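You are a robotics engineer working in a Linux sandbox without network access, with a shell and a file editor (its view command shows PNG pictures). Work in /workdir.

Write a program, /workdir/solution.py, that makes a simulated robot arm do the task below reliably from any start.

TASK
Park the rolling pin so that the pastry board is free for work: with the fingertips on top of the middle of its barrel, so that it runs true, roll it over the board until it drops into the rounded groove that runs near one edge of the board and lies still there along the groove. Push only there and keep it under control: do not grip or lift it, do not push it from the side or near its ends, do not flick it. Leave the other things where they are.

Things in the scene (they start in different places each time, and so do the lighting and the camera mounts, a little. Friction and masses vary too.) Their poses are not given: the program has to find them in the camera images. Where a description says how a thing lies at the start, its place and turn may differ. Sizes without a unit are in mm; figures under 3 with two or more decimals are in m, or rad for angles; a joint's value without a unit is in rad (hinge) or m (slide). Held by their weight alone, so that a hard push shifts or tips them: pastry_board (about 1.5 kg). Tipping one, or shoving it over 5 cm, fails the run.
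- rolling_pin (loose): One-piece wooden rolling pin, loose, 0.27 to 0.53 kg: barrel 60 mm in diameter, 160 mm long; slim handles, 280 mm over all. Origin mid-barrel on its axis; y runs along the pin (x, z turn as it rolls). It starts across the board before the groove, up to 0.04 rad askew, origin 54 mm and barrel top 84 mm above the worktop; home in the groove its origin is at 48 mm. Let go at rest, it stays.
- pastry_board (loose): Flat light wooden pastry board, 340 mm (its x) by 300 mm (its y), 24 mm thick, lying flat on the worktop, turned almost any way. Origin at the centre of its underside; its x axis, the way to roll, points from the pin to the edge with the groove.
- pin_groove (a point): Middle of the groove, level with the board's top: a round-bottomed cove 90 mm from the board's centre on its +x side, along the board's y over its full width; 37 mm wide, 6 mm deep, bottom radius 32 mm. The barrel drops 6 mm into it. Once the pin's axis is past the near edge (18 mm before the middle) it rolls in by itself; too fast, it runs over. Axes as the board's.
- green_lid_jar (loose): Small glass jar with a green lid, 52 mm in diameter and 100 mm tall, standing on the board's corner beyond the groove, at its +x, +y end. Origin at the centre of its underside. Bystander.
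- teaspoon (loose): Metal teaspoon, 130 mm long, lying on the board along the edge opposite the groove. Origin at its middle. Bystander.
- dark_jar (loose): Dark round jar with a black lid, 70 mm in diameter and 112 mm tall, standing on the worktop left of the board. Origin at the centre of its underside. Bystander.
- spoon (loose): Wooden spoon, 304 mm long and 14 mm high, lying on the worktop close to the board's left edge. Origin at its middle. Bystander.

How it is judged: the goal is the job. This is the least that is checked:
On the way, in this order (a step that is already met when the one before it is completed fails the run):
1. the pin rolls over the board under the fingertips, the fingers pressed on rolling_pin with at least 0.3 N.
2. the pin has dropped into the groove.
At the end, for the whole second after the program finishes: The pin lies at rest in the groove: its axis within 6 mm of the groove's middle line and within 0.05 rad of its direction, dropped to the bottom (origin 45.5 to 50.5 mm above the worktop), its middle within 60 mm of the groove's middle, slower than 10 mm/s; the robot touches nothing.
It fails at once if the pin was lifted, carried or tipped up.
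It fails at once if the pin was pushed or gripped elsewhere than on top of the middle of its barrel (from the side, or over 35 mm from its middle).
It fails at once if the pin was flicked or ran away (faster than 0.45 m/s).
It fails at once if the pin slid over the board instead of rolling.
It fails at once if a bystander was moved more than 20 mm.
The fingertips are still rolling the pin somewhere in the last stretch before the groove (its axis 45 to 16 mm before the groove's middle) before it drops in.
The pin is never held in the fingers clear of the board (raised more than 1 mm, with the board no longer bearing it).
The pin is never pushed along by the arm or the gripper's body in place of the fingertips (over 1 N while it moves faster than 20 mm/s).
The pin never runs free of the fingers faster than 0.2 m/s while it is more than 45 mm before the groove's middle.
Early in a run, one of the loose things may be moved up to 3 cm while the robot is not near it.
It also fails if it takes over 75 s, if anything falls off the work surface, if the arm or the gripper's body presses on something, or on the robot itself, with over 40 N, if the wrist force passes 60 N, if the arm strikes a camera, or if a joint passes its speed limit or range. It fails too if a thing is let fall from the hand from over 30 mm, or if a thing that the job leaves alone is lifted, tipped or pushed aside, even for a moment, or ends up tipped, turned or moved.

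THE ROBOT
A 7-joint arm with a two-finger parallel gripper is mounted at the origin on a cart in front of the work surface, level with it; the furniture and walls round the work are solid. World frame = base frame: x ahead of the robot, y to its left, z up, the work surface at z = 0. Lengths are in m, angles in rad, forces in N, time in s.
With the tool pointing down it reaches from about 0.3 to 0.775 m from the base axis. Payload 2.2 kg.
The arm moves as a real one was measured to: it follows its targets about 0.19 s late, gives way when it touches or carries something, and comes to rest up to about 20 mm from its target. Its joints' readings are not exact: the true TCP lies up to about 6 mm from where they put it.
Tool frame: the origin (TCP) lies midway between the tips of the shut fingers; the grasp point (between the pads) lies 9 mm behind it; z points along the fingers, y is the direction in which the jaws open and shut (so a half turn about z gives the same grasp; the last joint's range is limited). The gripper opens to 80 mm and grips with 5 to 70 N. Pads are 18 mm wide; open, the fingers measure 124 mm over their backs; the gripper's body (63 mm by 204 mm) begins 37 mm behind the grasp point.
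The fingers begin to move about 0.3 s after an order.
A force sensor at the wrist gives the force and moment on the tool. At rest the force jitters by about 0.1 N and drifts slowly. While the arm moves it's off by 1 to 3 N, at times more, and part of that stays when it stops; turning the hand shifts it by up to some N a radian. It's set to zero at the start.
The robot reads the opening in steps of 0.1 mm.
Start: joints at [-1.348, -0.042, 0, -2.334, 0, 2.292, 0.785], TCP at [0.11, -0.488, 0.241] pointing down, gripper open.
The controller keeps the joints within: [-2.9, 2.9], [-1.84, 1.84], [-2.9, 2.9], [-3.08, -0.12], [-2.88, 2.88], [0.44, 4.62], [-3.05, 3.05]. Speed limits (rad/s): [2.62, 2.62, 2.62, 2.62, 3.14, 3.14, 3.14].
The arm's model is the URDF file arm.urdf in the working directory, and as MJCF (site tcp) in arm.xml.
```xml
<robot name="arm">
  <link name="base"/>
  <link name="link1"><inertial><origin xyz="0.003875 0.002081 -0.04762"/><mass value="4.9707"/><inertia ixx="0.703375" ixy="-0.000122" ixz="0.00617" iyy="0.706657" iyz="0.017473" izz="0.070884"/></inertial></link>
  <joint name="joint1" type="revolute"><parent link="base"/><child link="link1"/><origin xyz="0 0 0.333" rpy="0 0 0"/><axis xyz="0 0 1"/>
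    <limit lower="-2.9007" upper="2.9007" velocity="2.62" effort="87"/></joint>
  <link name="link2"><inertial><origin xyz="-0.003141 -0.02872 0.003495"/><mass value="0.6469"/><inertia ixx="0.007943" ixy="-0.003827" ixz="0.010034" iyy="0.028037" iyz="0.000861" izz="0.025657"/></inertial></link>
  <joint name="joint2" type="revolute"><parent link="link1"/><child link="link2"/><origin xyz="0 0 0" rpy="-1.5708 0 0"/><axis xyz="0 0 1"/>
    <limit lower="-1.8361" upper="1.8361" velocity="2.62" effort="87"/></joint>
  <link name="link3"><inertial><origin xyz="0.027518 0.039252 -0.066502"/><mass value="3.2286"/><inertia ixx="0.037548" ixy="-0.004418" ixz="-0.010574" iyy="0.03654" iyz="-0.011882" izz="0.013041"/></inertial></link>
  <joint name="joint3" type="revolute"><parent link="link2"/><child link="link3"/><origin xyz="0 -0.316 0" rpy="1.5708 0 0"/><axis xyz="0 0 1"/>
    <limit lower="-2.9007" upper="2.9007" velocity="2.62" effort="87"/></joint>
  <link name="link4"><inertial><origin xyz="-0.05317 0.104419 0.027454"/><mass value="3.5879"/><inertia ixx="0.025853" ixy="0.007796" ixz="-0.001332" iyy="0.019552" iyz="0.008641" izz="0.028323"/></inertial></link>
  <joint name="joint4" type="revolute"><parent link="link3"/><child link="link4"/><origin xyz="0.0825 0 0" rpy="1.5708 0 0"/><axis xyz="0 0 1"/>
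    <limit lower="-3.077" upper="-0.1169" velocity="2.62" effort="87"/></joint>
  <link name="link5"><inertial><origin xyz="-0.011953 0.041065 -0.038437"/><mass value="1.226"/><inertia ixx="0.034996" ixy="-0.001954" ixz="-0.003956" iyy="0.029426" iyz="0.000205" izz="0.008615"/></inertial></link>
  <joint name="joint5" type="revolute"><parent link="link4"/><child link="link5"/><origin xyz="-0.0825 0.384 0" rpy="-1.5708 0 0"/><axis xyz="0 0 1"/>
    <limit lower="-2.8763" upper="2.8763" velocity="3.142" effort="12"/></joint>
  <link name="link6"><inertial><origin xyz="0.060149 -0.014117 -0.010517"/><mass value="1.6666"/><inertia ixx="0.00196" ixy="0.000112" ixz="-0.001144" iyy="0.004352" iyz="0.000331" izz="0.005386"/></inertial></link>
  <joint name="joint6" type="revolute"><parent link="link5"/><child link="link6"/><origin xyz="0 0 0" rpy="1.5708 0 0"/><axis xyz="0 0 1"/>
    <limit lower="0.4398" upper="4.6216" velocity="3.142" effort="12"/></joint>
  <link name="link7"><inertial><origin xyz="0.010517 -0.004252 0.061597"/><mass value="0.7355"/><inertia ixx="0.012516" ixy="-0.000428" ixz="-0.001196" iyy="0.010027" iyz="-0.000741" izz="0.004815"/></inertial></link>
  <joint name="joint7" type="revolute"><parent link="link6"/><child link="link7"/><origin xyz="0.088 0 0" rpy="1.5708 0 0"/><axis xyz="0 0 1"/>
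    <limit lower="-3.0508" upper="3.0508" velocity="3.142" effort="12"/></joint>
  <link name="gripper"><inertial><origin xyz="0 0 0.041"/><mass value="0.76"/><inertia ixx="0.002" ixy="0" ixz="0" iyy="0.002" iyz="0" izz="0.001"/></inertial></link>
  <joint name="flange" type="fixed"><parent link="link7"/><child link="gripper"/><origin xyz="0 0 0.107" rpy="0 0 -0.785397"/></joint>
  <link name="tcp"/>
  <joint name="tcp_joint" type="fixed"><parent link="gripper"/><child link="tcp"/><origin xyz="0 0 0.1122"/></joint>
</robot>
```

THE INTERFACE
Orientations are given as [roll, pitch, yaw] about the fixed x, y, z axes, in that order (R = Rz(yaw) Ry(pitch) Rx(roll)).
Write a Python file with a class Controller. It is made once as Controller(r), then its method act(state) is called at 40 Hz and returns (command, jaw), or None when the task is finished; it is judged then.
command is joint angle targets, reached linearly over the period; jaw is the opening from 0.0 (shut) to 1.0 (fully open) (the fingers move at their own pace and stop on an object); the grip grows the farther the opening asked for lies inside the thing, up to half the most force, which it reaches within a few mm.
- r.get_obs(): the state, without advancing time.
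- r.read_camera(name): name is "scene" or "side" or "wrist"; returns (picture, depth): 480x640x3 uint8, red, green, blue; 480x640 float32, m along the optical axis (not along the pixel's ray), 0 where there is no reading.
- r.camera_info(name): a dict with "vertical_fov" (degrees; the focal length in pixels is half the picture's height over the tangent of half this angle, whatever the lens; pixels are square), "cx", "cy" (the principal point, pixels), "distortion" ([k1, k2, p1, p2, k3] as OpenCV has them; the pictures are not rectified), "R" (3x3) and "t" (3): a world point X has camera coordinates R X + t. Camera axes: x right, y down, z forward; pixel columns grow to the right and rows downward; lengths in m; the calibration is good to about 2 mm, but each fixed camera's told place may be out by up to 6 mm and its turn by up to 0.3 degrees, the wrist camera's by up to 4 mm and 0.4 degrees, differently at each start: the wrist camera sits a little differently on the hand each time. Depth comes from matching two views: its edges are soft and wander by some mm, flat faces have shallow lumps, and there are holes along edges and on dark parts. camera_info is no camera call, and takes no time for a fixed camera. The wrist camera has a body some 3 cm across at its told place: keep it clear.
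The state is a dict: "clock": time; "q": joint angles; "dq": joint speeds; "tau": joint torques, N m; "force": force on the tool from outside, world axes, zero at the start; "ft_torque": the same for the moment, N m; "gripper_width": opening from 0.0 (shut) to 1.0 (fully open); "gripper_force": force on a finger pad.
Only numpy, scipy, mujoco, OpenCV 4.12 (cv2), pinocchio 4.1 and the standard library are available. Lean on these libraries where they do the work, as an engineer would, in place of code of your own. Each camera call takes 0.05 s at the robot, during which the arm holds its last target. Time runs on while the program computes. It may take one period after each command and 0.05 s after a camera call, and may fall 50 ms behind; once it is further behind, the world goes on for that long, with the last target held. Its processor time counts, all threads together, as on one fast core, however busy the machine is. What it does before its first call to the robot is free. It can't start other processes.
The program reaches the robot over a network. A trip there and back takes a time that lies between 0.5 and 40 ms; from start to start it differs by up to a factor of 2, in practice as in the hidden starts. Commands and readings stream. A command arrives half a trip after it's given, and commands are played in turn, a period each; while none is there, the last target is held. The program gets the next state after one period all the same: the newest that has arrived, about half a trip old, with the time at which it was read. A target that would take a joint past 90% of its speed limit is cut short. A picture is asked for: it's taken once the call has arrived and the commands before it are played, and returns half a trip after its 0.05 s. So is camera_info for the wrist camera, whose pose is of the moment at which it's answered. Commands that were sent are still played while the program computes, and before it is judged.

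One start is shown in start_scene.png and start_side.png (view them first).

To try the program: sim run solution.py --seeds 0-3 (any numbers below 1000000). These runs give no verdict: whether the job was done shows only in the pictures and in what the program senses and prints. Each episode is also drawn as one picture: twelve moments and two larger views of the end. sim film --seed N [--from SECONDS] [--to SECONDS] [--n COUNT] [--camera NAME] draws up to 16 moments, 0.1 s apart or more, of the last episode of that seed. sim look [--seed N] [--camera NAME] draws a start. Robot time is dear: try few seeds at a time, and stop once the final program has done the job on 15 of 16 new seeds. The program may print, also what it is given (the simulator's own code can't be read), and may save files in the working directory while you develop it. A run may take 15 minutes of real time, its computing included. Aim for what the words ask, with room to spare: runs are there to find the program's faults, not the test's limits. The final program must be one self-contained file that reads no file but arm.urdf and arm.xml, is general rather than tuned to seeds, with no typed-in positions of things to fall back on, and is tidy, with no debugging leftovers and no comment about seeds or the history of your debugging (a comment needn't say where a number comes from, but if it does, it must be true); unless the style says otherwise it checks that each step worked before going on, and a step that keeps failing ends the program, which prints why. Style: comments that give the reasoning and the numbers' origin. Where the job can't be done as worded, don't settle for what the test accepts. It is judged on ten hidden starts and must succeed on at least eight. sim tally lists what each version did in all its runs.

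View /workdir/start_scene.png

View /workdir/start_side.png

```bash
cd /workdir; ls -la; cat arm.xml; sim --help; nproc
```

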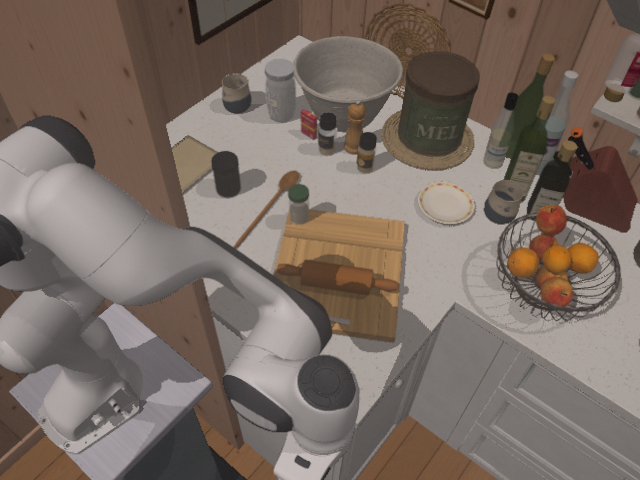

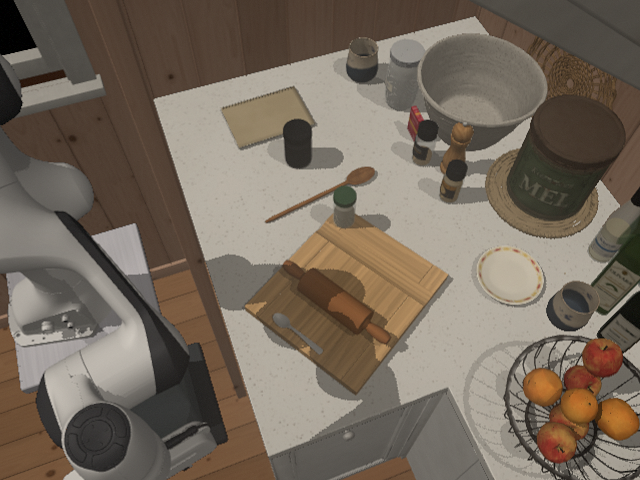

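```text
total 888
drwxr-xr-x  3 agent agent   4096 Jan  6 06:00 .
drwxr-xr-x 23 root  root    4096 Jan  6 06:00 ..
-rw-r--r--  1 agent agent   3568 Jan  1  1970 arm.urdf
-rw-r--r--  1 agent agent   2541 Jan  1  1970 arm.xml
drwxr-xr-x  2 agent agent   4096 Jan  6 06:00 pics
-rw-r--r--  1 agent agent 434660 Jan  1  1970 start_scene.png
-rw-r--r--  1 agent agent 449450 Jan  1  1970 start_side.png
<mujoco model="arm">
  <compiler angle="radian" eulerseq="XYZ"/>
  <worldbody>
    <body name="link1" pos="0 0 0.333" euler="0 0 0">
      <joint name="joint1" axis="0 0 1" range="-2.9007 2.9007" armature="0.0796"/>
      <inertial pos="0.003875 0.002081 -0.04762" mass="4.9707" fullinertia="0.703375 0.706657 0.070884 -0.000122 0.00617 0.017473"/>
      <body name="link2" pos="0 0 0" euler="-1.5708 0 0">
        <joint name="joint2" axis="0 0 1" range="-1.8361 1.8361" armature="0.0638"/>
        <inertial pos="-0.003141 -0.02872 0.003495" mass="0.6469" fullinertia="0.007943 0.028037 0.025657 -0.003827 0.010034 0.000861"/>
        <body name="link3" pos="0 -0.316 0" euler="1.5708 0 0">
          <joint name="joint3" axis="0 0 1" range="-2.9007 2.9007" armature="0.0486"/>
          <inertial pos="0.027518 0.039252 -0.066502" mass="3.2286" fullinertia="0.037548 0.03654 0.013041 -0.004418 -0.010574 -0.011882"/>
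          <body name="link4" pos="0.0825 0 0" euler="1.5708 0 0">
            <joint name="joint4" axis="0 0 1" range="-3.077 -0.1169" armature="0.003"/>
            <inertial pos="-0.05317 0.104419 0.027454" mass="3.5879" fullinertia="0.025853 0.019552 0.028323 0.007796 -0.001332 0.008641"/>
            <body name="link5" pos="-0.0825 0.384 0" euler="-1.5708 0 0">
              <joint name="joint5" axis="0 0 1" range="-2.8763 2.8763" armature="0.0366"/>
              <inertial pos="-0.011953 0.041065 -0.038437" mass="1.226" fullinertia="0.034996 0.029426 0.008615 -0.001954 -0.003956 0.000205"/>
              <body name="link6" pos="0 0 0" euler="1.5708 0 0">
                <joint name="joint6" axis="0 0 1" range="0.4398 4.6216" armature="0.018"/>
                <inertial pos="0.060149 -0.014117 -0.010517" mass="1.6666" fullinertia="0.00196 0.004352 0.005386 0.000112 -0.001144 0.000331"/>
                <body name="link7" pos="0.088 0 0" euler="1.5708 0 0">
                  <joint name="joint7" axis="0 0 1" range="-3.0508 3.0508" armature="0.0182"/>
                  <inertial pos="0.010517 -0.004252 0.061597" mass="0.7355" fullinertia="0.012516 0.010027 0.004815 -0.000428 -0.001196 -0.000741"/>
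                  <body name="gripper" pos="0 0 0.107" euler="0 0 -0.785397">
                    <inertial pos="0 0 0.041" mass="0.76" diaginertia="0.002 0.002 0.001"/>
                    <site name="tcp" pos="0 0 0.1122"/>
                  </body>
                </body>
              </body>
            </body>
          </body>
        </body>
      </body>
    </body>
  </worldbody>
</mujoco>usage: sim [-h] {run,look,film,tally} ...

positional arguments:
  {run,look,film,tally}

options:
  -h, --help            show this help message and exit
4
```

```bash
cd /workdir; sim run --help; sim look --help; sim film --help; for s in 1 2 3 4 5 6; do sim look --seed $s --camera side; done; ls pics
```

```text
usage: sim run [-h] [--seeds SEEDS] [--film] program

positional arguments:
  program

options:
  -h, --help     show this help message and exit
  --seeds SEEDS
  --film
usage: sim look [-h] [--seed SEED] [--camera CAMERA]

options:
  -h, --help       show this help message and exit
  --seed SEED
  --camera CAMERA
usage: sim film [-h] [--seed SEED] [--from START] [--to STOP] [--n N]
                [--camera CAMERA]

options:
  -h, --help       show this help message and exit
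  --seed SEED
  --from START
  --to STOP
  --n N
  --camera CAMERA
picture: /workdir/pics/look_1.png
picture: /workdir/pics/look_2.png
picture: /workdir/pics/look_3.png
picture: /workdir/pics/look_4.png
picture: /workdir/pics/look_5.png
picture: /workdir/pics/look_6.png
look_1.png
look_2.png
look_3.png
look_4.png
look_5.png
look_6.png
```

```bash
cd /workdir; cat > m.py <<E
import cv2,sys,numpy as np
fs=sys.argv[3:];n=int(sys.argv[2]);im=[cv2.imread(f) for f in fs]
while len(im)%n: im.append(im[0]*0)
cv2.imwrite(sys.argv[1],np.vstack([np.hstack(im[i:i+n]) for i in range(0,len(im),n)]))
E
python m.py pics/m.png 3 pics/look_[1-6].png
```

View /workdir/pics/m.png

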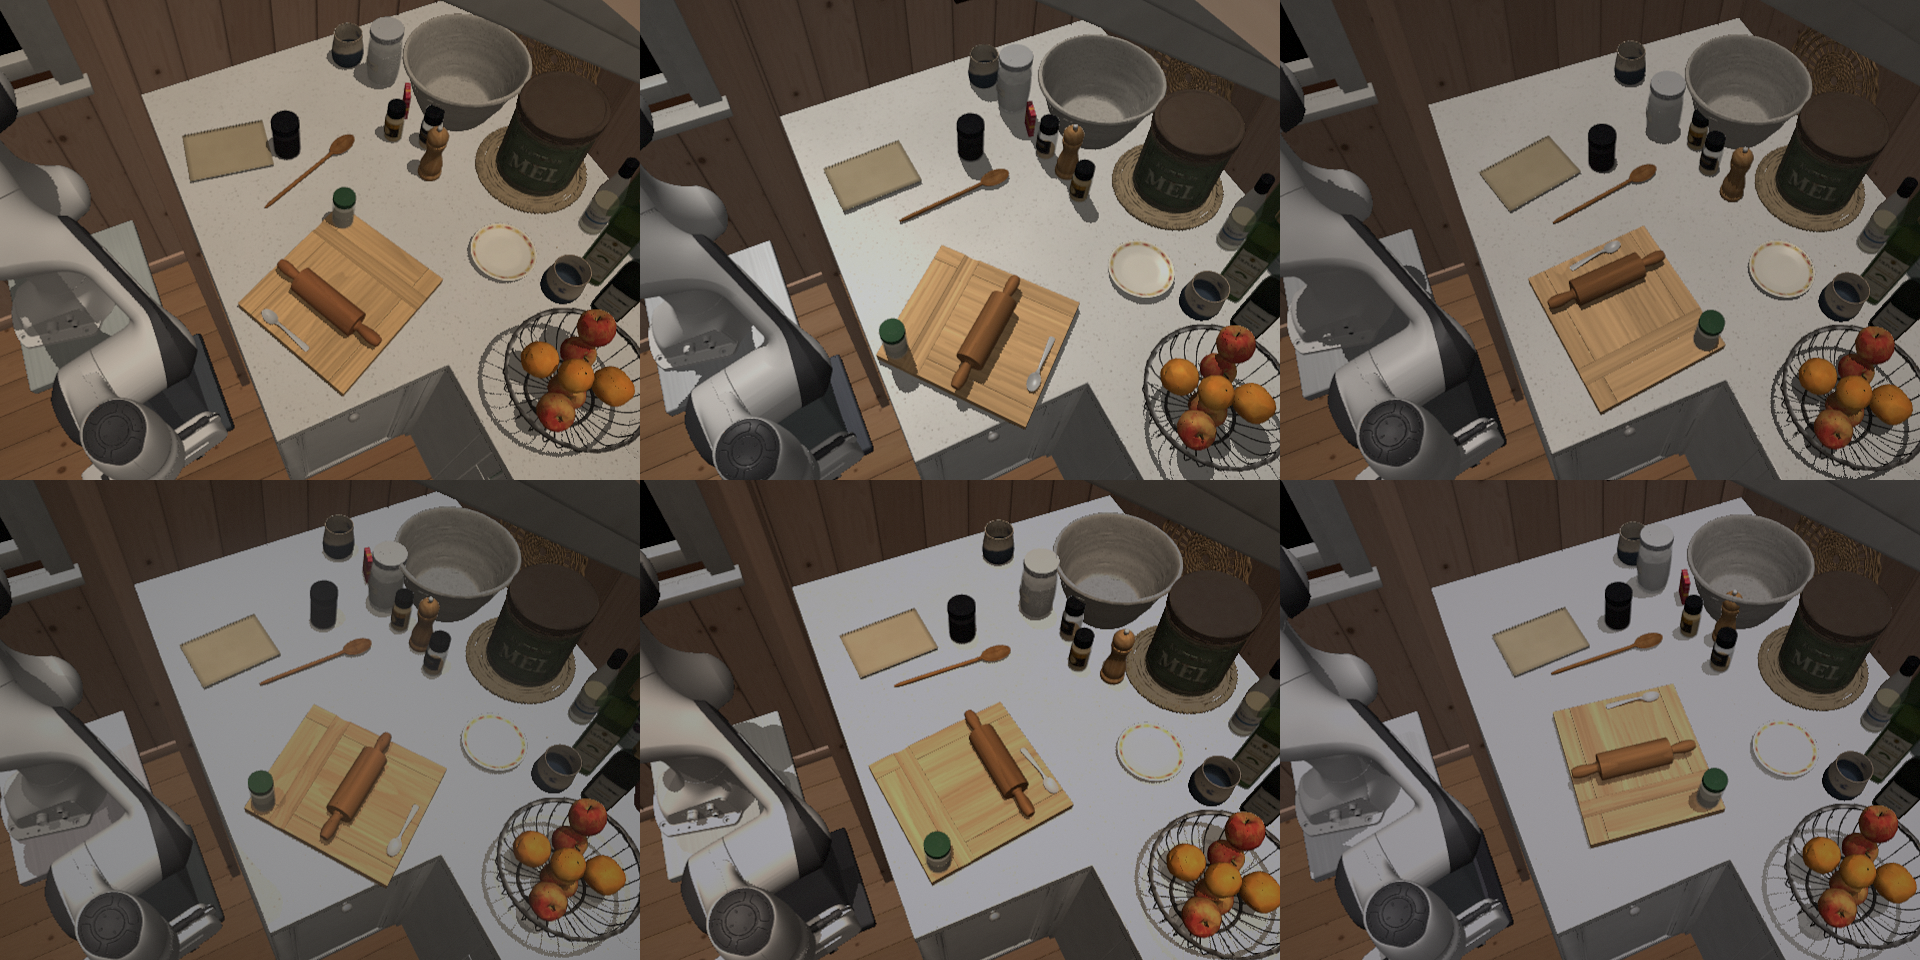

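```bash
cd /workdir; mkdir -p d; cat > dump.py <<E
import numpy as np,pickle,time
class Controller:
    def __init__(s,r):
        s.r=r
    def act(s,st):
        o={'st':st}
        for c in ('scene','side','wrist'):
            o[c]=(*s.r.read_camera(c),s.r.camera_info(c))
            print(c,o[c][2])
        print(st)
        pickle.dump(o,open('d/start_%d.pkl'%(time.time()*1000),'wb'))
        return None
E
sim run dump.py --seeds 0-1; ls d pics
```

```text
seed 0: ran (1.51 s)
  peaks (forces smoothed over 0.04 s; joint_speed as a share of its limit): {'wrist_N': 0.06, 'joint_speed': 0.0}
  printed:
    scene {'vertical_fov': 44.24744078958357, 'cx': 312.8648731434673, 'cy': 241.0708293928616, 'distortion': array([-0.05769827,  0.        ,  0.        ,  0.        ,  0.        ]), 'R': array([[ 0.63115472, -0.77533557, -0.02232646],
           [-0.61656099, -0.48402511, -0.62094464],
           [ 0.4706339 ,  0.40567776, -0.7835364 ]]), 't': array([-0.4140455 ,  0.30169666,  1.24533017])}
    side {'vertical_fov': 43.59600204090093, 'cx': 323.27960819603317, 'cy': 246.00968056438623, 'distortion': array([0.00335566, 0.        , 0.        , 0.        , 0.        ]), 'R': array([[ 0.90254292, -0.43036231, -0.01430288],
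           [-0.37647605, -0.77254086, -0.5113183 ],
           [ 0.20900256,  0.4668714 , -0.85927238]]), 't': array([-0.5217711 ,  0.14280523,  1.30654376])}
    wrist {'vertical_fov': 64.30115247237741, 'cx': 316.6702749569328, 'cy': 239.6226609520191, 'distortion': array([-0.04328116,  0.        ,  0.        ,  0.        ,  0.        ]), 'R': array([[-9.75104019e-01, -2.21746831e-01, -7.04015153e-04],
           [-2.08424008e-01,  9.15425399e-01,  3.44319287e-01],
           [-7.57072376e-02,  3.35893854e-01, -9.38852349e-01]]), 't': array([0.00206911, 0.42394292, 0.50842674])}
    {'clock': 0.0, 'q': array([-1.34810217e+00, -3.82833130e-02,  1.03729363e-04, -2.33446165e+00,
           -1.03663102e-07,  2.29254307e+00,  7.85403711e-01]), 'dq': array([-1.20459474e-03, -6.50707581e-04, -9.38985256e-04, -2.64115099e-04,
            8.28548899e-04,  1.69465706e-03, -3.72266756e-06]), 'tau': array([-4.79572328e-02, -2.72835349e+01, -1.52220138e-02,  2.10319662e+01,
            4.65702370e-01,  2.39244817e+00,  2.56908620e-02]), 'force': array([0., 0., 0.]), 'ft_torque': array([-0.0033972 , -0.00219743, -0.00510993]), 'gripper_force': 0.0, 'gripper_width': 1.0004347826086957}
seed 1: ran (1.51 s)
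  peaks (forces smoothed over 0.04 s; joint_speed as a share of its limit): {'wrist_N': 0.06, 'joint_speed': 0.0}
  printed:
    scene {'vertical_fov': 44.24744078958357, 'cx': 312.8648731434673, 'cy': 241.0708293928616, 'distortion': array([-0.05769827,  0.        ,  0.        ,  0.        ,  0.        ]), 'R': array([[ 0.64240938, -0.76635537, -0.00310403],
           [-0.59665896, -0.49760863, -0.62959013],
           [ 0.48094519,  0.40630665, -0.77692125]]), 't': array([-0.4248463 ,  0.32567185,  1.22638218])}
    side {'vertical_fov': 43.59600204090093, 'cx': 323.27960819603317, 'cy': 246.00968056438623, 'distortion': array([0.00335566, 0.        , 0.        , 0.        , 0.        ]), 'R': array([[ 0.91375622, -0.40622411, -0.00561677],
           [-0.35722668, -0.79680367, -0.48733255],
           [ 0.19349076,  0.44730961, -0.87319839]]), 't': array([-0.53134027,  0.11345524,  1.32745276])}
    wrist {'vertical_fov': 64.30115247237741, 'cx': 316.6702749569328, 'cy': 239.6226609520191, 'distortion': array([-0.04328116,  0.        ,  0.        ,  0.        ,  0.        ]), 'R': array([[-9.75104019e-01, -2.21746831e-01, -7.04015153e-04],
           [-2.08424008e-01,  9.15425399e-01,  3.44319287e-01],
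           [-7.57072376e-02,  3.35893854e-01, -9.38852349e-01]]), 't': array([0.00206899, 0.42394343, 0.50842472])}
    {'clock': 0.0, 'q': array([-1.34809978e+00, -3.82811196e-02,  1.00391624e-04, -2.33446403e+00,
            5.72428723e-07,  2.29254940e+00,  7.85398981e-01]), 'dq': array([-0.00103   , -0.00020731,  0.00133888,  0.00076875,  0.00097842,
            0.0007884 ,  0.00033833]), 'tau': array([-4.11996042e-02, -2.72332517e+01,  8.95094107e-03,  2.10918227e+01,
            5.10493983e-01,  2.41176043e+00,  2.49035627e-02]), 'force': array([0., 0., 0.]), 'ft_torque': array([ 0.00504253, -0.01153707,  0.00341336]), 'gripper_force': 0.0, 'gripper_width': 1.0004347826086957}
2 run
d:
start_1799215330188.pkl
start_1799215330332.pkl

pics:
look_1.png
look_2.png
look_3.png
look_4.png
look_5.png
look_6.png
m.png
```

```bash
cd /workdir; cat > a1.py <<E
import pickle,glob,numpy as np,cv2,mujoco
np.set_printoptions(precision=4,suppress=True)
o=pickle.load(open(sorted(glob.glob('d/start*'))[0],'rb'))
m=mujoco.MjModel.from_xml_path('arm.xml');d=mujoco.MjData(m);d.qpos[:]=o['st']['q'];mujoco.mj_forward(m,d)
p=d.site_xpos[0];R=d.site_xmat[0].reshape(3,3);print(p,R)
ims=[];hs=[]
for c in ('scene','side','wrist'):
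    im,dep,ci=o[c];C=-ci['R'].T@ci['t'];print(c,C)
    f=240/np.tan(np.radians(ci['vertical_fov'])/2);K=np.array([[f,0,ci['cx']],[0,f,ci['cy']],[0,0,1]])
    uv=np.stack(np.meshgrid(np.arange(640.),np.arange(480.)),-1).reshape(-1,1,2)
    n=cv2.undistortPoints(uv,K,ci['distortion']).reshape(480,640,2)
    P=(np.dstack([n,np.ones((480,640))])*dep[...,None]-ci['t'])@ci['R']
    h=np.clip((P[...,2]+.01)/.11,0,1) if c!='wrist' else np.clip(dep/.3,0,1)
    h=cv2.applyColorMap((h*255).astype('u1'),cv2.COLORMAP_TURBO);h[dep==0]=0
    ims.append(im[...,::-1]);hs.append(h)
print(R.T@(C-p),R.T@ci['R'].T)
cv2.imwrite('pics/m.png',np.vstack([np.hstack(ims),np.hstack(hs)]))
E
python a1.py
```

View /workdir/pics/m.png

```text
[ 0.1104 -0.4873  0.2394] [[ 0.221  -0.9753 -0.0008]
 [-0.9753 -0.221   0.0035]
 [-0.0036 -0.     -1.    ]]
scene [-0.1226 -0.6618  1.1565]
side [ 0.2692 -0.7192  1.2114]
wrist [ 0.1289 -0.5584  0.3314]
[ 0.0731 -0.0023 -0.0922] [[ 0.0008 -0.9401 -0.3409]
 [ 1.      0.001  -0.0004]
 [ 0.0007 -0.3409  0.9401]]
```

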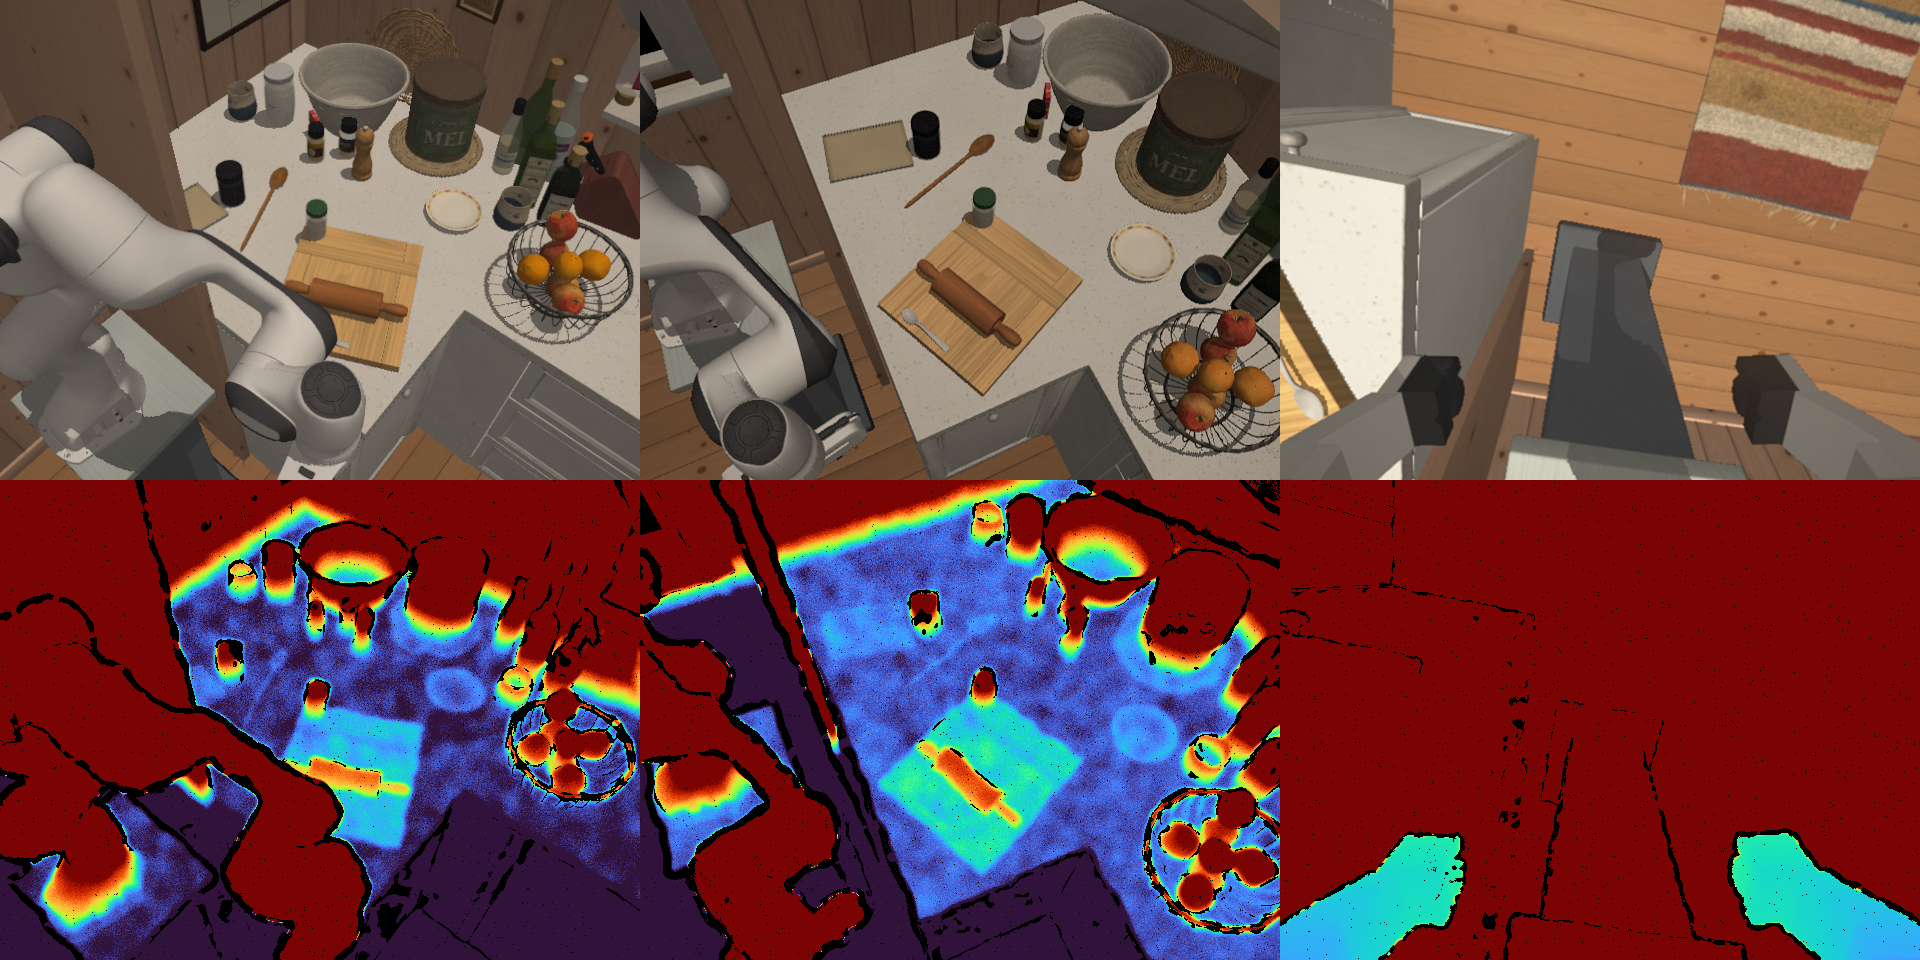

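```bash
cd /workdir; cat > a2.py <<E
import pickle,glob,numpy as np,cv2
np.set_printoptions(precision=4,suppress=True)
def cloud(im,dep,ci):
    f=240/np.tan(np.radians(ci['vertical_fov'])/2);K=np.array([[f,0,ci['cx']],[0,f,ci['cy']],[0,0,1]])
    uv=np.stack(np.meshgrid(np.arange(640.),np.arange(480.)),-1).reshape(-1,1,2)
    n=cv2.undistortPoints(uv,K,ci['distortion']).reshape(480,640,2)
    return (np.dstack([n,np.ones((480,640))])*dep[...,None]-ci['t'])@ci['R']
if __name__=='__main__':
  out=[]
  for fn in sorted(glob.glob('d/start*')):
    o=pickle.load(open(fn,'rb'))
    P=np.vstack([cloud(*o[c])[o[c][1]>0] for c in ('scene','side','wrist')])
    P=P[P[:,2]>-.05];P=P[np.argsort(P[:,2])]
    H=np.zeros((900,800,3),'u1')
    u=((.8-P[:,1])*500).astype(int);v=((1.4-P[:,0])*500).astype(int);k=(u>=0)&(u<800)&(v>=0)&(v<900)
    H[v[k],u[k]]=cv2.applyColorMap((np.clip(P[k,2]/.8+.05,0,1)*255).astype('u1')[:,None],cv2.COLORMAP_TURBO)[:,0]
    for g in np.arange(-.8,1.5,.2):
        cv2.line(H,(0,int((1.4-g)*500)),(800,int((1.4-g)*500)),(90,90,90));cv2.putText(H,'%.1f'%g,(0,int((1.4-g)*500)),0,.5,(255,255,255))
        cv2.line(H,(int((.8-g)*500),0),(int((.8-g)*500),900),(90,90,90));cv2.putText(H,'%.1f'%g,(int((.8-g)*500),15),0,.5,(255,255,255))
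    out.append(H)
    w=P[(abs(P[:,0]-.25)<.06)&(P[:,1]>-.2)&(P[:,2]>.15)];print(np.percentile(w,[0,.1,1,50,99,100],axis=0))
  cv2.imwrite('pics/m.png',np.hstack(out))
E
python a2.py
```

View /workdir/pics/m.png

```text
[[ 0.19   -0.1956  0.15  ]
 [ 0.1911 -0.0559  0.1527]
 [ 0.1996 -0.0475  0.1795]
 [ 0.2424  0.0621  0.5692]
 [ 0.2967  0.5407  0.7714]
 [ 0.31    0.5581  0.7873]]
[[ 0.19   -0.1987  0.1501]
 [ 0.1909 -0.0957  0.1527]
 [ 0.1976 -0.0478  0.1709]
 [ 0.237   0.0509  0.5692]
 [ 0.2993  0.5509  0.7592]
 [ 0.31    0.5606  0.7727]]
```

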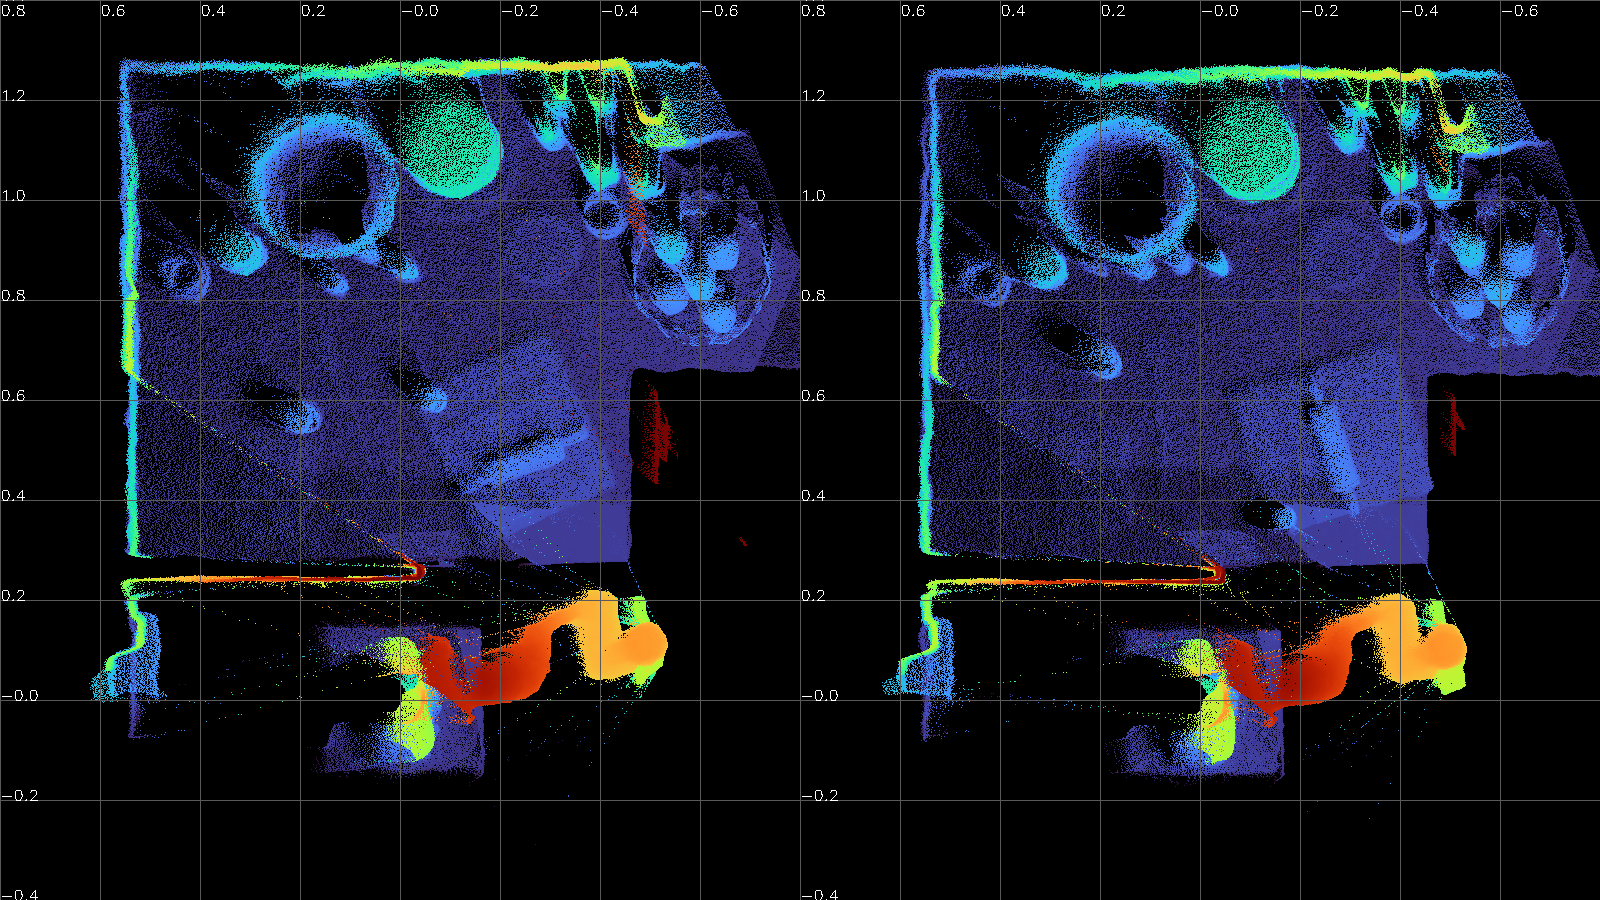

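```bash
cd /workdir; cat > a3.py <<E
import pickle,glob,numpy as np,cv2,mujoco
from a2 import cloud
from scipy.spatial.transform import Rotation as Rot
np.set_printoptions(precision=3,suppress=True,linewidth=160)
S=[(3,0,0,-.1,.065),(3,0,0,-.04,.065),(3,.0825,.055,0,.065),(4,0,0,.055,.065),(4,-.0825,.06,0,.065),(4,-.0825,.12,0,.065),
(5,0,0,-.22,.065),(5,0,.04,-.17,.06),(5,0,.075,-.12,.045),(5,0,.085,-.07,.045),(5,0,.08,0,.06),(6,0,0,0,.06),(6,.088,.03,0,.06),(7,0,0,.06,.06),
(8,0,.07,.03,.05),(8,0,-.07,.03,.05),(8,.073,0,.02,.03)]
S=np.array(S);B=S[:,0].astype(int)
m=mujoco.MjModel.from_xml_path('arm.xml');d=mujoco.MjData(m)
def fk(q):
    d.qpos[:]=q;mujoco.mj_kinematics(m,d);mujoco.mj_comPos(m,d);return d.site_xpos[0].copy(),d.site_xmat[0].reshape(3,3).copy()
def sph(q):
    fk(q);return d.xpos[B]+np.einsum('nij,nj->ni',d.xmat[B].reshape(-1,3,3),S[:,1:4])
o=pickle.load(open(sorted(glob.glob('d/start*'))[0],'rb'))
P=np.vstack([cloud(*o[c])[o[c][1]>0] for c in ('scene','side')])
A=P[(P[:,0]<.235)&(P[:,1]<-.1)&(P[:,2]>.3)];C=sph(o['st']['q'])
D=(np.linalg.norm(A[:,None]-C,axis=2)-S[:,4]);i=D.argmin(1);D=D.min(1)
for k in range(len(S)):
    if (i==k).any():print(S[k],np.percentile(D[i==k],[10,50,95]))
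w=P[(P[:,0]>.3)&(P[:,0]<.7)&(P[:,1]<-.4)&(P[:,2]>.3)];print('over',np.percentile(w,[0,1,50,99,100],axis=0))
def ik(p,R,q):
    q=q.copy();J=np.zeros((6,7))
    for _ in range(60):
        a,b=fk(q);e=np.r_[p-a,Rot.from_matrix(R@b.T).as_rotvec()];mujoco.mj_jacSite(m,d,J[:3],J[3:],0)
        dq=np.linalg.solve(J[:,1:].T@J[:,1:]+1e-4*np.eye(6),J[:,1:].T@e);q[1:]+=dq*min(1,.3/abs(dq).max())
    return q,np.linalg.norm(e)
def clr(q):
    C=sph(q);return (np.hypot(np.maximum(abs(C[:,0]-.26)-.022,0),np.maximum(-.04-C[:,1],0))-S[:,4])
for p in [(.41,-.2,.08),(.45,-.14,.08),(.52,-.11,.08),(.6,-.15,.08),(.64,-.24,.08),(.52,-.35,.08),(.52,-.22,.28),(.45,-.2,.28)]:
  print(p)
  for q1 in (-.4,-.7,-1,-1.3,-1.6):
    q=np.array([q1,.3,np.arctan2(p[1],p[0])-q1,-2.2,0,2.4,0]);q,e=ik(np.array(p),np.diag([1.,-1,-1]),q);c=clr(q)
    print('  ',q,'%.3f'%e,'%.3f'%c.min(),c.argmin())
E
python a3.py
```

```text
[ 3.     0.     0.    -0.1    0.065] [0.065 0.192 0.214]
[3.    0.083 0.055 0.    0.065] [-0.01  -0.006  0.032]
[4.    0.    0.    0.055 0.065] [-0.006 -0.002  0.002]
[ 4.    -0.083  0.06   0.     0.065] [-0.021 -0.018 -0.003]
[ 4.    -0.083  0.12   0.     0.065] [-0.016 -0.012 -0.006]
[ 5.     0.     0.    -0.22   0.065] [-0.018 -0.013 -0.002]
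[ 5.    0.    0.04 -0.17  0.06] [-0.023 -0.013 -0.004]
[ 5.     0.     0.075 -0.12   0.045] [-0.027 -0.013 -0.003]
[ 5.     0.     0.085 -0.07   0.045] [-0.027 -0.014 -0.003]
[5.   0.   0.08 0.   0.06] [-0.017 -0.01  -0.001]
[6.   0.   0.   0.   0.06] [-0.016 -0.009  0.002]
[6.    0.088 0.03  0.    0.06 ] [-0.02  -0.012 -0.   ]
[7.   0.   0.   0.06 0.06] [-0.019 -0.012  0.006]
[8.   0.   0.07 0.03 0.05] [0.003 0.01  0.016]
[ 8.    0.   -0.07  0.03  0.05] [-0.024 -0.012  0.001]
[8.    0.073 0.    0.02  0.03 ] [0.005 0.007 0.011]
over [[ 0.308 -0.693  0.78 ]
 [ 0.31  -0.691  0.883]
 [ 0.513 -0.515  0.97 ]
 [ 0.61  -0.489  1.177]
 [ 0.698 -0.403  1.178]]
(0.41, -0.2, 0.08)
   [-0.4    0.214 -0.049 -2.543  0.028  2.757  0.311] 0.000 -0.004 7
   [-0.7    0.22   0.225 -2.542 -0.129  2.754  0.425] 0.000 0.007 8
   [-1.     0.249  0.497 -2.535 -0.304  2.738  0.55 ] 0.000 0.012 8
   [-1.3    0.315  0.766 -2.519 -0.523  2.696  0.705] 0.000 0.023 9
   [-1.6    0.475  1.035 -2.485 -0.832  2.581  0.916] 0.000 0.037 10
(0.45, -0.14, 0.08)
   [-0.4    0.245  0.09  -2.493 -0.055  2.736  0.524] 0.000 -0.024 7
   [-0.7    0.264  0.364 -2.488 -0.232  2.726  0.65 ] 0.000 -0.017 7
   [-1.     0.314  0.636 -2.476 -0.438  2.694  0.797] 0.000 -0.007 8
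   [-1.3    0.43   0.909 -2.45  -0.709  2.613  0.985] 0.000 0.006 9
   [-1.6    0.747  1.201 -2.4   -1.11   2.356  1.229] 0.000 0.025 10
(0.52, -0.11, 0.08)
   [-0.4    0.371  0.18  -2.285 -0.136  2.646  0.673] 0.000 -0.022 4
   [-0.7    0.411  0.462 -2.274 -0.364  2.618  0.832] 0.000 -0.013 2
   [-1.     0.511  0.75  -2.251 -0.634  2.544  1.014] 0.000 0.018 2
   [-1.3    0.753  1.065 -2.209 -0.995  2.347  1.231] 0.000 0.046 8
   [-1.6    1.667  1.523 -2.178 -1.661  1.546  1.422] 0.063 0.070 9
(0.6, -0.15, 0.08)
   [-0.4    0.558  0.158 -1.952 -0.14   2.5    0.632] 0.000 -0.064 2
   [-0.7    0.616  0.47  -1.937 -0.425  2.455  0.815] 0.000 -0.026 2
   [-1.     0.766  0.807 -1.906 -0.764  2.333  1.014] 0.000 0.042 2
   [-1.3    1.207  1.259 -1.856 -1.285  1.956  1.228] 0.000 0.121 8
   [-1.6    1.71   1.54  -1.929 -1.648  1.501  1.418] 0.336 0.146 9
(0.64, -0.24, 0.08)
   [-0.4    0.714  0.047 -1.659 -0.044  2.372  0.453] 0.000 -0.055 2
   [-0.7    0.763  0.396 -1.647 -0.377  2.333  0.646] 0.000 -0.002 2
   [-1.     0.921  0.785 -1.614 -0.771  2.201  0.848] 0.000 0.065 2
   [-1.3    1.567  1.495 -1.563 -1.566  1.647  1.048] 0.000 0.181 0
   [-1.6    1.737  1.635 -1.682 -1.739  1.49   1.252] 0.443 0.223 8
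(0.52, -0.35, 0.08)
   [-0.4    0.582 -0.199 -1.916  0.178  2.481  0.078] 0.000 -0.042 2
   [-0.7    0.574  0.111 -1.918 -0.099  2.487  0.257] 0.000 0.000 2
   [-1.     0.624  0.425 -1.905 -0.386  2.448  0.441] 0.000 0.050 2
   [-1.3    0.761  0.762 -1.876 -0.722  2.337  0.638] 0.000 0.114 2
   [-1.6    1.145  1.199 -1.827 -1.214  2.01   0.851] 0.000 0.204 9
(0.52, -0.22, 0.28)
   [-0.4    0.089 -0.    -2.062  0.     2.15   0.385] 0.000 -0.005 5
   [-0.7    0.093  0.306 -2.062 -0.033  2.15   0.409] 0.000 0.002 5
   [-1.     0.108  0.615 -2.061 -0.074  2.148  0.438] 0.000 0.010 5
   [-1.3    0.146  0.928 -2.06  -0.138  2.143  0.483] 0.000 0.019 7
   [-1.6    0.27   1.263 -2.053 -0.301  2.116  0.597] 0.000 0.038 7
(0.45, -0.2, 0.28)
   [-0.4   -0.118 -0.018 -2.313 -0.003  2.195  0.369] 0.000 -0.028 7
   [-0.7   -0.123  0.277 -2.313  0.041  2.194  0.336] 0.000 -0.034 7
   [-1.    -0.141  0.57  -2.312  0.093  2.191  0.297] 0.000 -0.042 7
   [-1.3   -0.183  0.861 -2.31   0.169  2.184  0.24 ] 0.000 -0.052 7
   [-1.6   -0.29   1.139 -2.303  0.317  2.155  0.129] 0.000 -0.062 6
```

```bash
cd /workdir; cat > base.py <<'E'
import os
from collections import deque

import cv2
import mujoco
import numpy as np
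from scipy.optimize import least_squares
from scipy.spatial.transform import Rotation

DT = 0.025
LAG = 0.19
UP = np.array([0.0, 0.0, 1.0])
BOARD_HALF = np.array([0.170, 0.150])
BOARD_TOP = 0.024
GROOVE_X = 0.090
PIN_R = 0.030

SPHERES = np.array([
    (3, 0, 0, -.10, .065), (3, 0, 0, -.04, .065), (3, .0825, .055, 0, .065),
    (4, 0, 0, .055, .065), (4, -.0825, .06, 0, .065), (4, -.0825, .12, 0, .065),
    (5, 0, 0, -.22, .065), (5, 0, .04, -.17, .06), (5, 0, .075, -.12, .045),
    (5, 0, .085, -.07, .045), (5, 0, .08, 0, .06), (6, 0, 0, 0, .06),
    (6, .088, .03, 0, .06), (7, 0, 0, .06, .06),
    (8, 0, .07, .035, .055), (8, 0, -.07, .035, .055), (8, .073, 0, .02, .04)])


class Failure(Exception):
    pass


def rot_z(yaw):
    return Rotation.from_euler("z", yaw).as_matrix()


class Arm:
    def __init__(self):
        self.model = mujoco.MjModel.from_xml_path("arm.xml")
        self.data = mujoco.MjData(self.model)

    def fk(self, q):
        self.data.qpos[:] = q
        mujoco.mj_kinematics(self.model, self.data)
        return self.data.site_xpos[0].copy(), self.data.site_xmat[0].reshape(3, 3).copy()

    def jacobian(self, q):
        self.fk(q)
        mujoco.mj_comPos(self.model, self.data)
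        jac = np.zeros((6, 7))
        mujoco.mj_jacSite(self.model, self.data, jac[:3], jac[3:], 0)
        return jac

    def pose_error(self, q, pos, rot):
        p, r = self.fk(q)
        return np.r_[pos - p, Rotation.from_matrix(rot @ r.T).as_rotvec()]

    def ik(self, pos, rot, q):
        q = q.copy()
        for _ in range(30):
            err = self.pose_error(q, pos, rot)
            if np.abs(err).max() < 1e-5:
                return q
            step = np.linalg.lstsq(self.jacobian(q), err, rcond=None)[0]
            q += step * min(1.0, 0.3 / np.abs(step).max())
        raise Failure("pose out of reach")

    def spheres(self, q):
        self.fk(q)
        body = SPHERES[:, 0].astype(int)
        turn = self.data.xmat[body].reshape(-1, 3, 3)
        return self.data.xpos[body] + np.einsum("nij,nj->ni", turn, SPHERES[:, 1:4])

    def clearances(self, q, walls):
        return walls.query(self.spheres(q)[:, :2])[0] - SPHERES[:, 4]

    def posture(self, pos, rot, guess, walls):
        low, high = (self.model.jnt_range + [0.15, -0.15]).T
        def cost(q):
            return np.r_[30 * self.pose_error(q, pos, rot),
                         3 * np.minimum(self.clearances(q, walls) - 0.06, 0),
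                         0.03 * (q - guess)[:6]]
        q = least_squares(cost, np.clip(guess, low + .01, high - .01), bounds=(low, high), max_nfev=60).x
        return self.ik(pos, rot, q)


def camera_rays(info):
    f = 240 / np.tan(np.radians(info["vertical_fov"]) / 2)
    k = np.array([[f, 0, info["cx"]], [0, f, info["cy"]], [0, 0, 1]])
    pixels = np.stack(np.meshgrid(np.arange(640.0), np.arange(480.0)), -1)
    xy = cv2.undistortPoints(pixels.reshape(-1, 1, 2), k, np.asarray(info["distortion"]))
    return np.dstack([xy.reshape(480, 640, 2), np.ones((480, 640))])


def fixed_cloud(depth, info):
    pts = ((camera_rays(info) * depth[..., None])[depth > 0] - info["t"]) @ info["R"]
    near = (np.abs(pts[:, 2]) < 0.012) & (pts[:, 0] > 0.3) & (pts[:, 0] < 0.85)
    pts[:, 2] -= np.median(pts[near, 2])
    return pts


def blobs(pts, cell, opening=1):
    if len(pts) == 0:
        return []
    ij = ((pts[:, :2] - pts[:, :2].min(0)) / cell).astype(int) + opening
    grid = np.zeros(ij.max(0) + opening + 1, np.uint8)
    grid[ij[:, 0], ij[:, 1]] = 1
    grid = cv2.morphologyEx(grid, cv2.MORPH_OPEN, np.ones((opening, opening), np.uint8))
    count, labels = cv2.connectedComponents(grid)
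    label = labels[ij[:, 0], ij[:, 1]]
    return sorted((pts[label == k] for k in range(1, count)), key=len, reverse=True)


def survey(pts):
    pts = pts[(pts[:, 0] > 0.25) & (np.hypot(pts[:, 0], pts[:, 1]) < 0.95) & (np.abs(pts[:, 2] - 0.06) < 0.08)]
    found = blobs(pts[np.abs(pts[:, 2] - BOARD_TOP) < 0.009], 0.006, 5)
    if not found:
        raise Failure("no board in view")
    seed = found[0][:, :2].mean(0)
    near = pts[np.linalg.norm(pts[:, :2] - seed, axis=1) < 0.32]
    barrels = [b for b in blobs(near[(near[:, 2] > 0.070) & (near[:, 2] < 0.095)], 0.005, 3)
               if np.linalg.norm(b[:, :2].mean(0) - seed) < 0.17 and b[:, :2].std(0).max() > 0.025]
    if not barrels:
        raise Failure("no pin in view")
    pin = barrels[0][:, :2].mean(0)
    axis = np.linalg.eigh(np.cov(barrels[0][:, :2].T))[1][:, 1]
    flat = near[near[:, 2] < 0.035][::6]
    def board_coords(p, pose):
        return (p[..., :2] - pose[:2]) @ rot_z(pose[2])[:2, :2]
    def misfit(pose):
        outside = (np.abs(board_coords(flat, pose)) - BOARD_HALF).max(1)
        return flat[:, 2] - BOARD_TOP / 2 * (1 - np.tanh(outside / 0.008))
    pose = least_squares(misfit, np.r_[seed, np.arctan2(-axis[0], axis[1])], loss="soft_l1", f_scale=0.005).x
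    lid = board_coords(near[near[:, 2] > 0.10], pose)
    votes = [np.sum(np.linalg.norm(lid - s * (BOARD_HALF - 0.03), axis=1) < 0.06) for s in (1, -1)]
    if max(votes) < 50 + 3 * min(votes):
        raise Failure("cannot tell the groove's end of the board")
    pose[2] += np.pi * np.argmax(votes)
    print('jar',np.median(board_coords(near[near[:, 2] > 0.10], pose),axis=0),votes,'pin',board_coords(pin,pose),'board',pose, np.std(misfit(pose-[0,0,np.pi*np.argmax(votes)])))
    return pose, pin


def find_walls(pts, arm, q):
    from scipy.spatial import cKDTree
    pts = pts[(pts[:, 2] > 0.25) & (pts[:, 2] < 0.75) & (np.hypot(pts[:, 0], pts[:, 1]) > 0.22)]
    pts = pts[cKDTree(arm.spheres(q)).query(pts)[0] > 0.13]
    cells, counts = np.unique(np.round(pts[:, :2] / 0.01).astype(int), axis=0, return_counts=True)
    return cKDTree(cells[counts >= 40] * 0.01)
E
cat > a4.py <<'E'
from base import *
import pickle,glob,time
np.set_printoptions(precision=3,suppress=True,linewidth=160)
arm=Arm()
for fn in sorted(glob.glob('d/start*')):
    o=pickle.load(open(fn,'rb'));t=time.time()
    cl=[fixed_cloud(*o[c][1:]) for c in ('side','scene')]
    survey(cl[0]);survey(np.vstack(cl))
    w=find_walls(np.vstack(cl),arm,o['st']['q']);print(time.time()-t);D=w.data;print(D[(D[:,1]<0)&(D[:,0]<.9)])
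for p in [(.41,-.2,.08),(.45,-.14,.08),(.52,-.11,.08),(.6,-.15,.08),(.64,-.24,.08),(.52,-.35,.08),(.52,-.22,.18),(.45,-.2,.18),(.45,-.15,.18)]:
    t=time.time();q=arm.posture(np.array(p),np.diag([1.,-1,-1]),np.array([-1.1,.5,.7,-2.2,-.5,2.5,.8]),w);print(p,q,arm.clearances(q,w).min(),time.time()-t)
E
python a4.py
```

```text
jar [0.138 0.103] [np.int64(294), np.int64(0)] pin [-0.053 -0.008] board [ 0.523 -0.227  0.428] 0.0046192171762508075
jar [0.139 0.102] [np.int64(564), np.int64(0)] pin [-0.054 -0.003] board [ 0.524 -0.224  0.437] 0.005161531858979405
4.500420808792114
[[ 0.24 -0.04]
 [ 0.24 -0.03]
 [ 0.24 -0.02]
 [ 0.24 -0.01]
 [ 0.25 -0.05]
 [ 0.25 -0.04]
 [ 0.25 -0.03]
 [ 0.25 -0.02]
 [ 0.25 -0.01]
 [ 0.26 -0.05]
 [ 0.26 -0.04]
 [ 0.26 -0.03]
 [ 0.27 -0.05]
 [ 0.27 -0.04]
 [ 0.27 -0.03]
 [ 0.27 -0.02]
 [ 0.27 -0.01]
 [ 0.28 -0.02]]
jar [0.125 0.128] [np.int64(345), np.int64(0)] pin [-0.005  0.023] board [ 0.524 -0.259  1.861] 0.004855155802963461
jar [0.123 0.125] [np.int64(347), np.int64(0)] pin [-0.004  0.026] board [ 0.523 -0.261  1.857] 0.00509855883662571
1.6932222843170166
[[ 0.23 -0.04]
 [ 0.23 -0.03]
 [ 0.23 -0.02]
 [ 0.23 -0.01]
 [ 0.24 -0.05]
 [ 0.24 -0.04]
 [ 0.24 -0.03]
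 [ 0.24 -0.02]
 [ 0.24 -0.01]
 [ 0.25 -0.05]
 [ 0.25 -0.04]
 [ 0.25 -0.03]
 [ 0.26 -0.05]
 [ 0.26 -0.04]
 [ 0.26 -0.03]
 [ 0.26 -0.02]
 [ 0.26 -0.01]
 [ 0.27 -0.03]]
(0.41, -0.2, 0.08) [-1.842  0.836  1.275 -2.438 -1.209  2.279  1.132] 0.052014055892088684 0.13399267196655273
(0.45, -0.14, 0.08) [-1.718  1.069  1.345 -2.376 -1.35   2.075  1.328] 0.03927780176502432 0.14216399192810059
(0.52, -0.11, 0.08) [-1.354  0.833  1.13  -2.2   -1.079  2.28   1.273] 0.05729876850029256 0.1643373966217041
(0.6, -0.15, 0.08) [-1.09   0.846  0.92  -1.893 -0.887  2.266  1.078] 0.05954975170027832 0.08589458465576172
(0.64, -0.24, 0.08) [-1.016  0.935  0.808 -1.612 -0.795  2.189  0.859] 0.05955743494337712 0.07214856147766113
(0.52, -0.35, 0.08) [-1.121  0.665  0.557 -1.896 -0.513  2.415  0.519] 0.06504560281481486 0.060105323791503906
(0.52, -0.22, 0.18) [-1.364  0.419  0.997 -2.132 -0.48   2.309  0.713] 0.05967964122570589 0.07194280624389648
(0.45, -0.2, 0.18) [-1.902  0.748  1.522 -2.337 -0.931  2.132  1.009] 0.058484162632868375 0.13739728927612305
(0.45, -0.15, 0.18) [-1.835  1.3    1.668 -2.354 -1.311  1.694  1.301] 0.044511051989706105 0.11269927024841309
```

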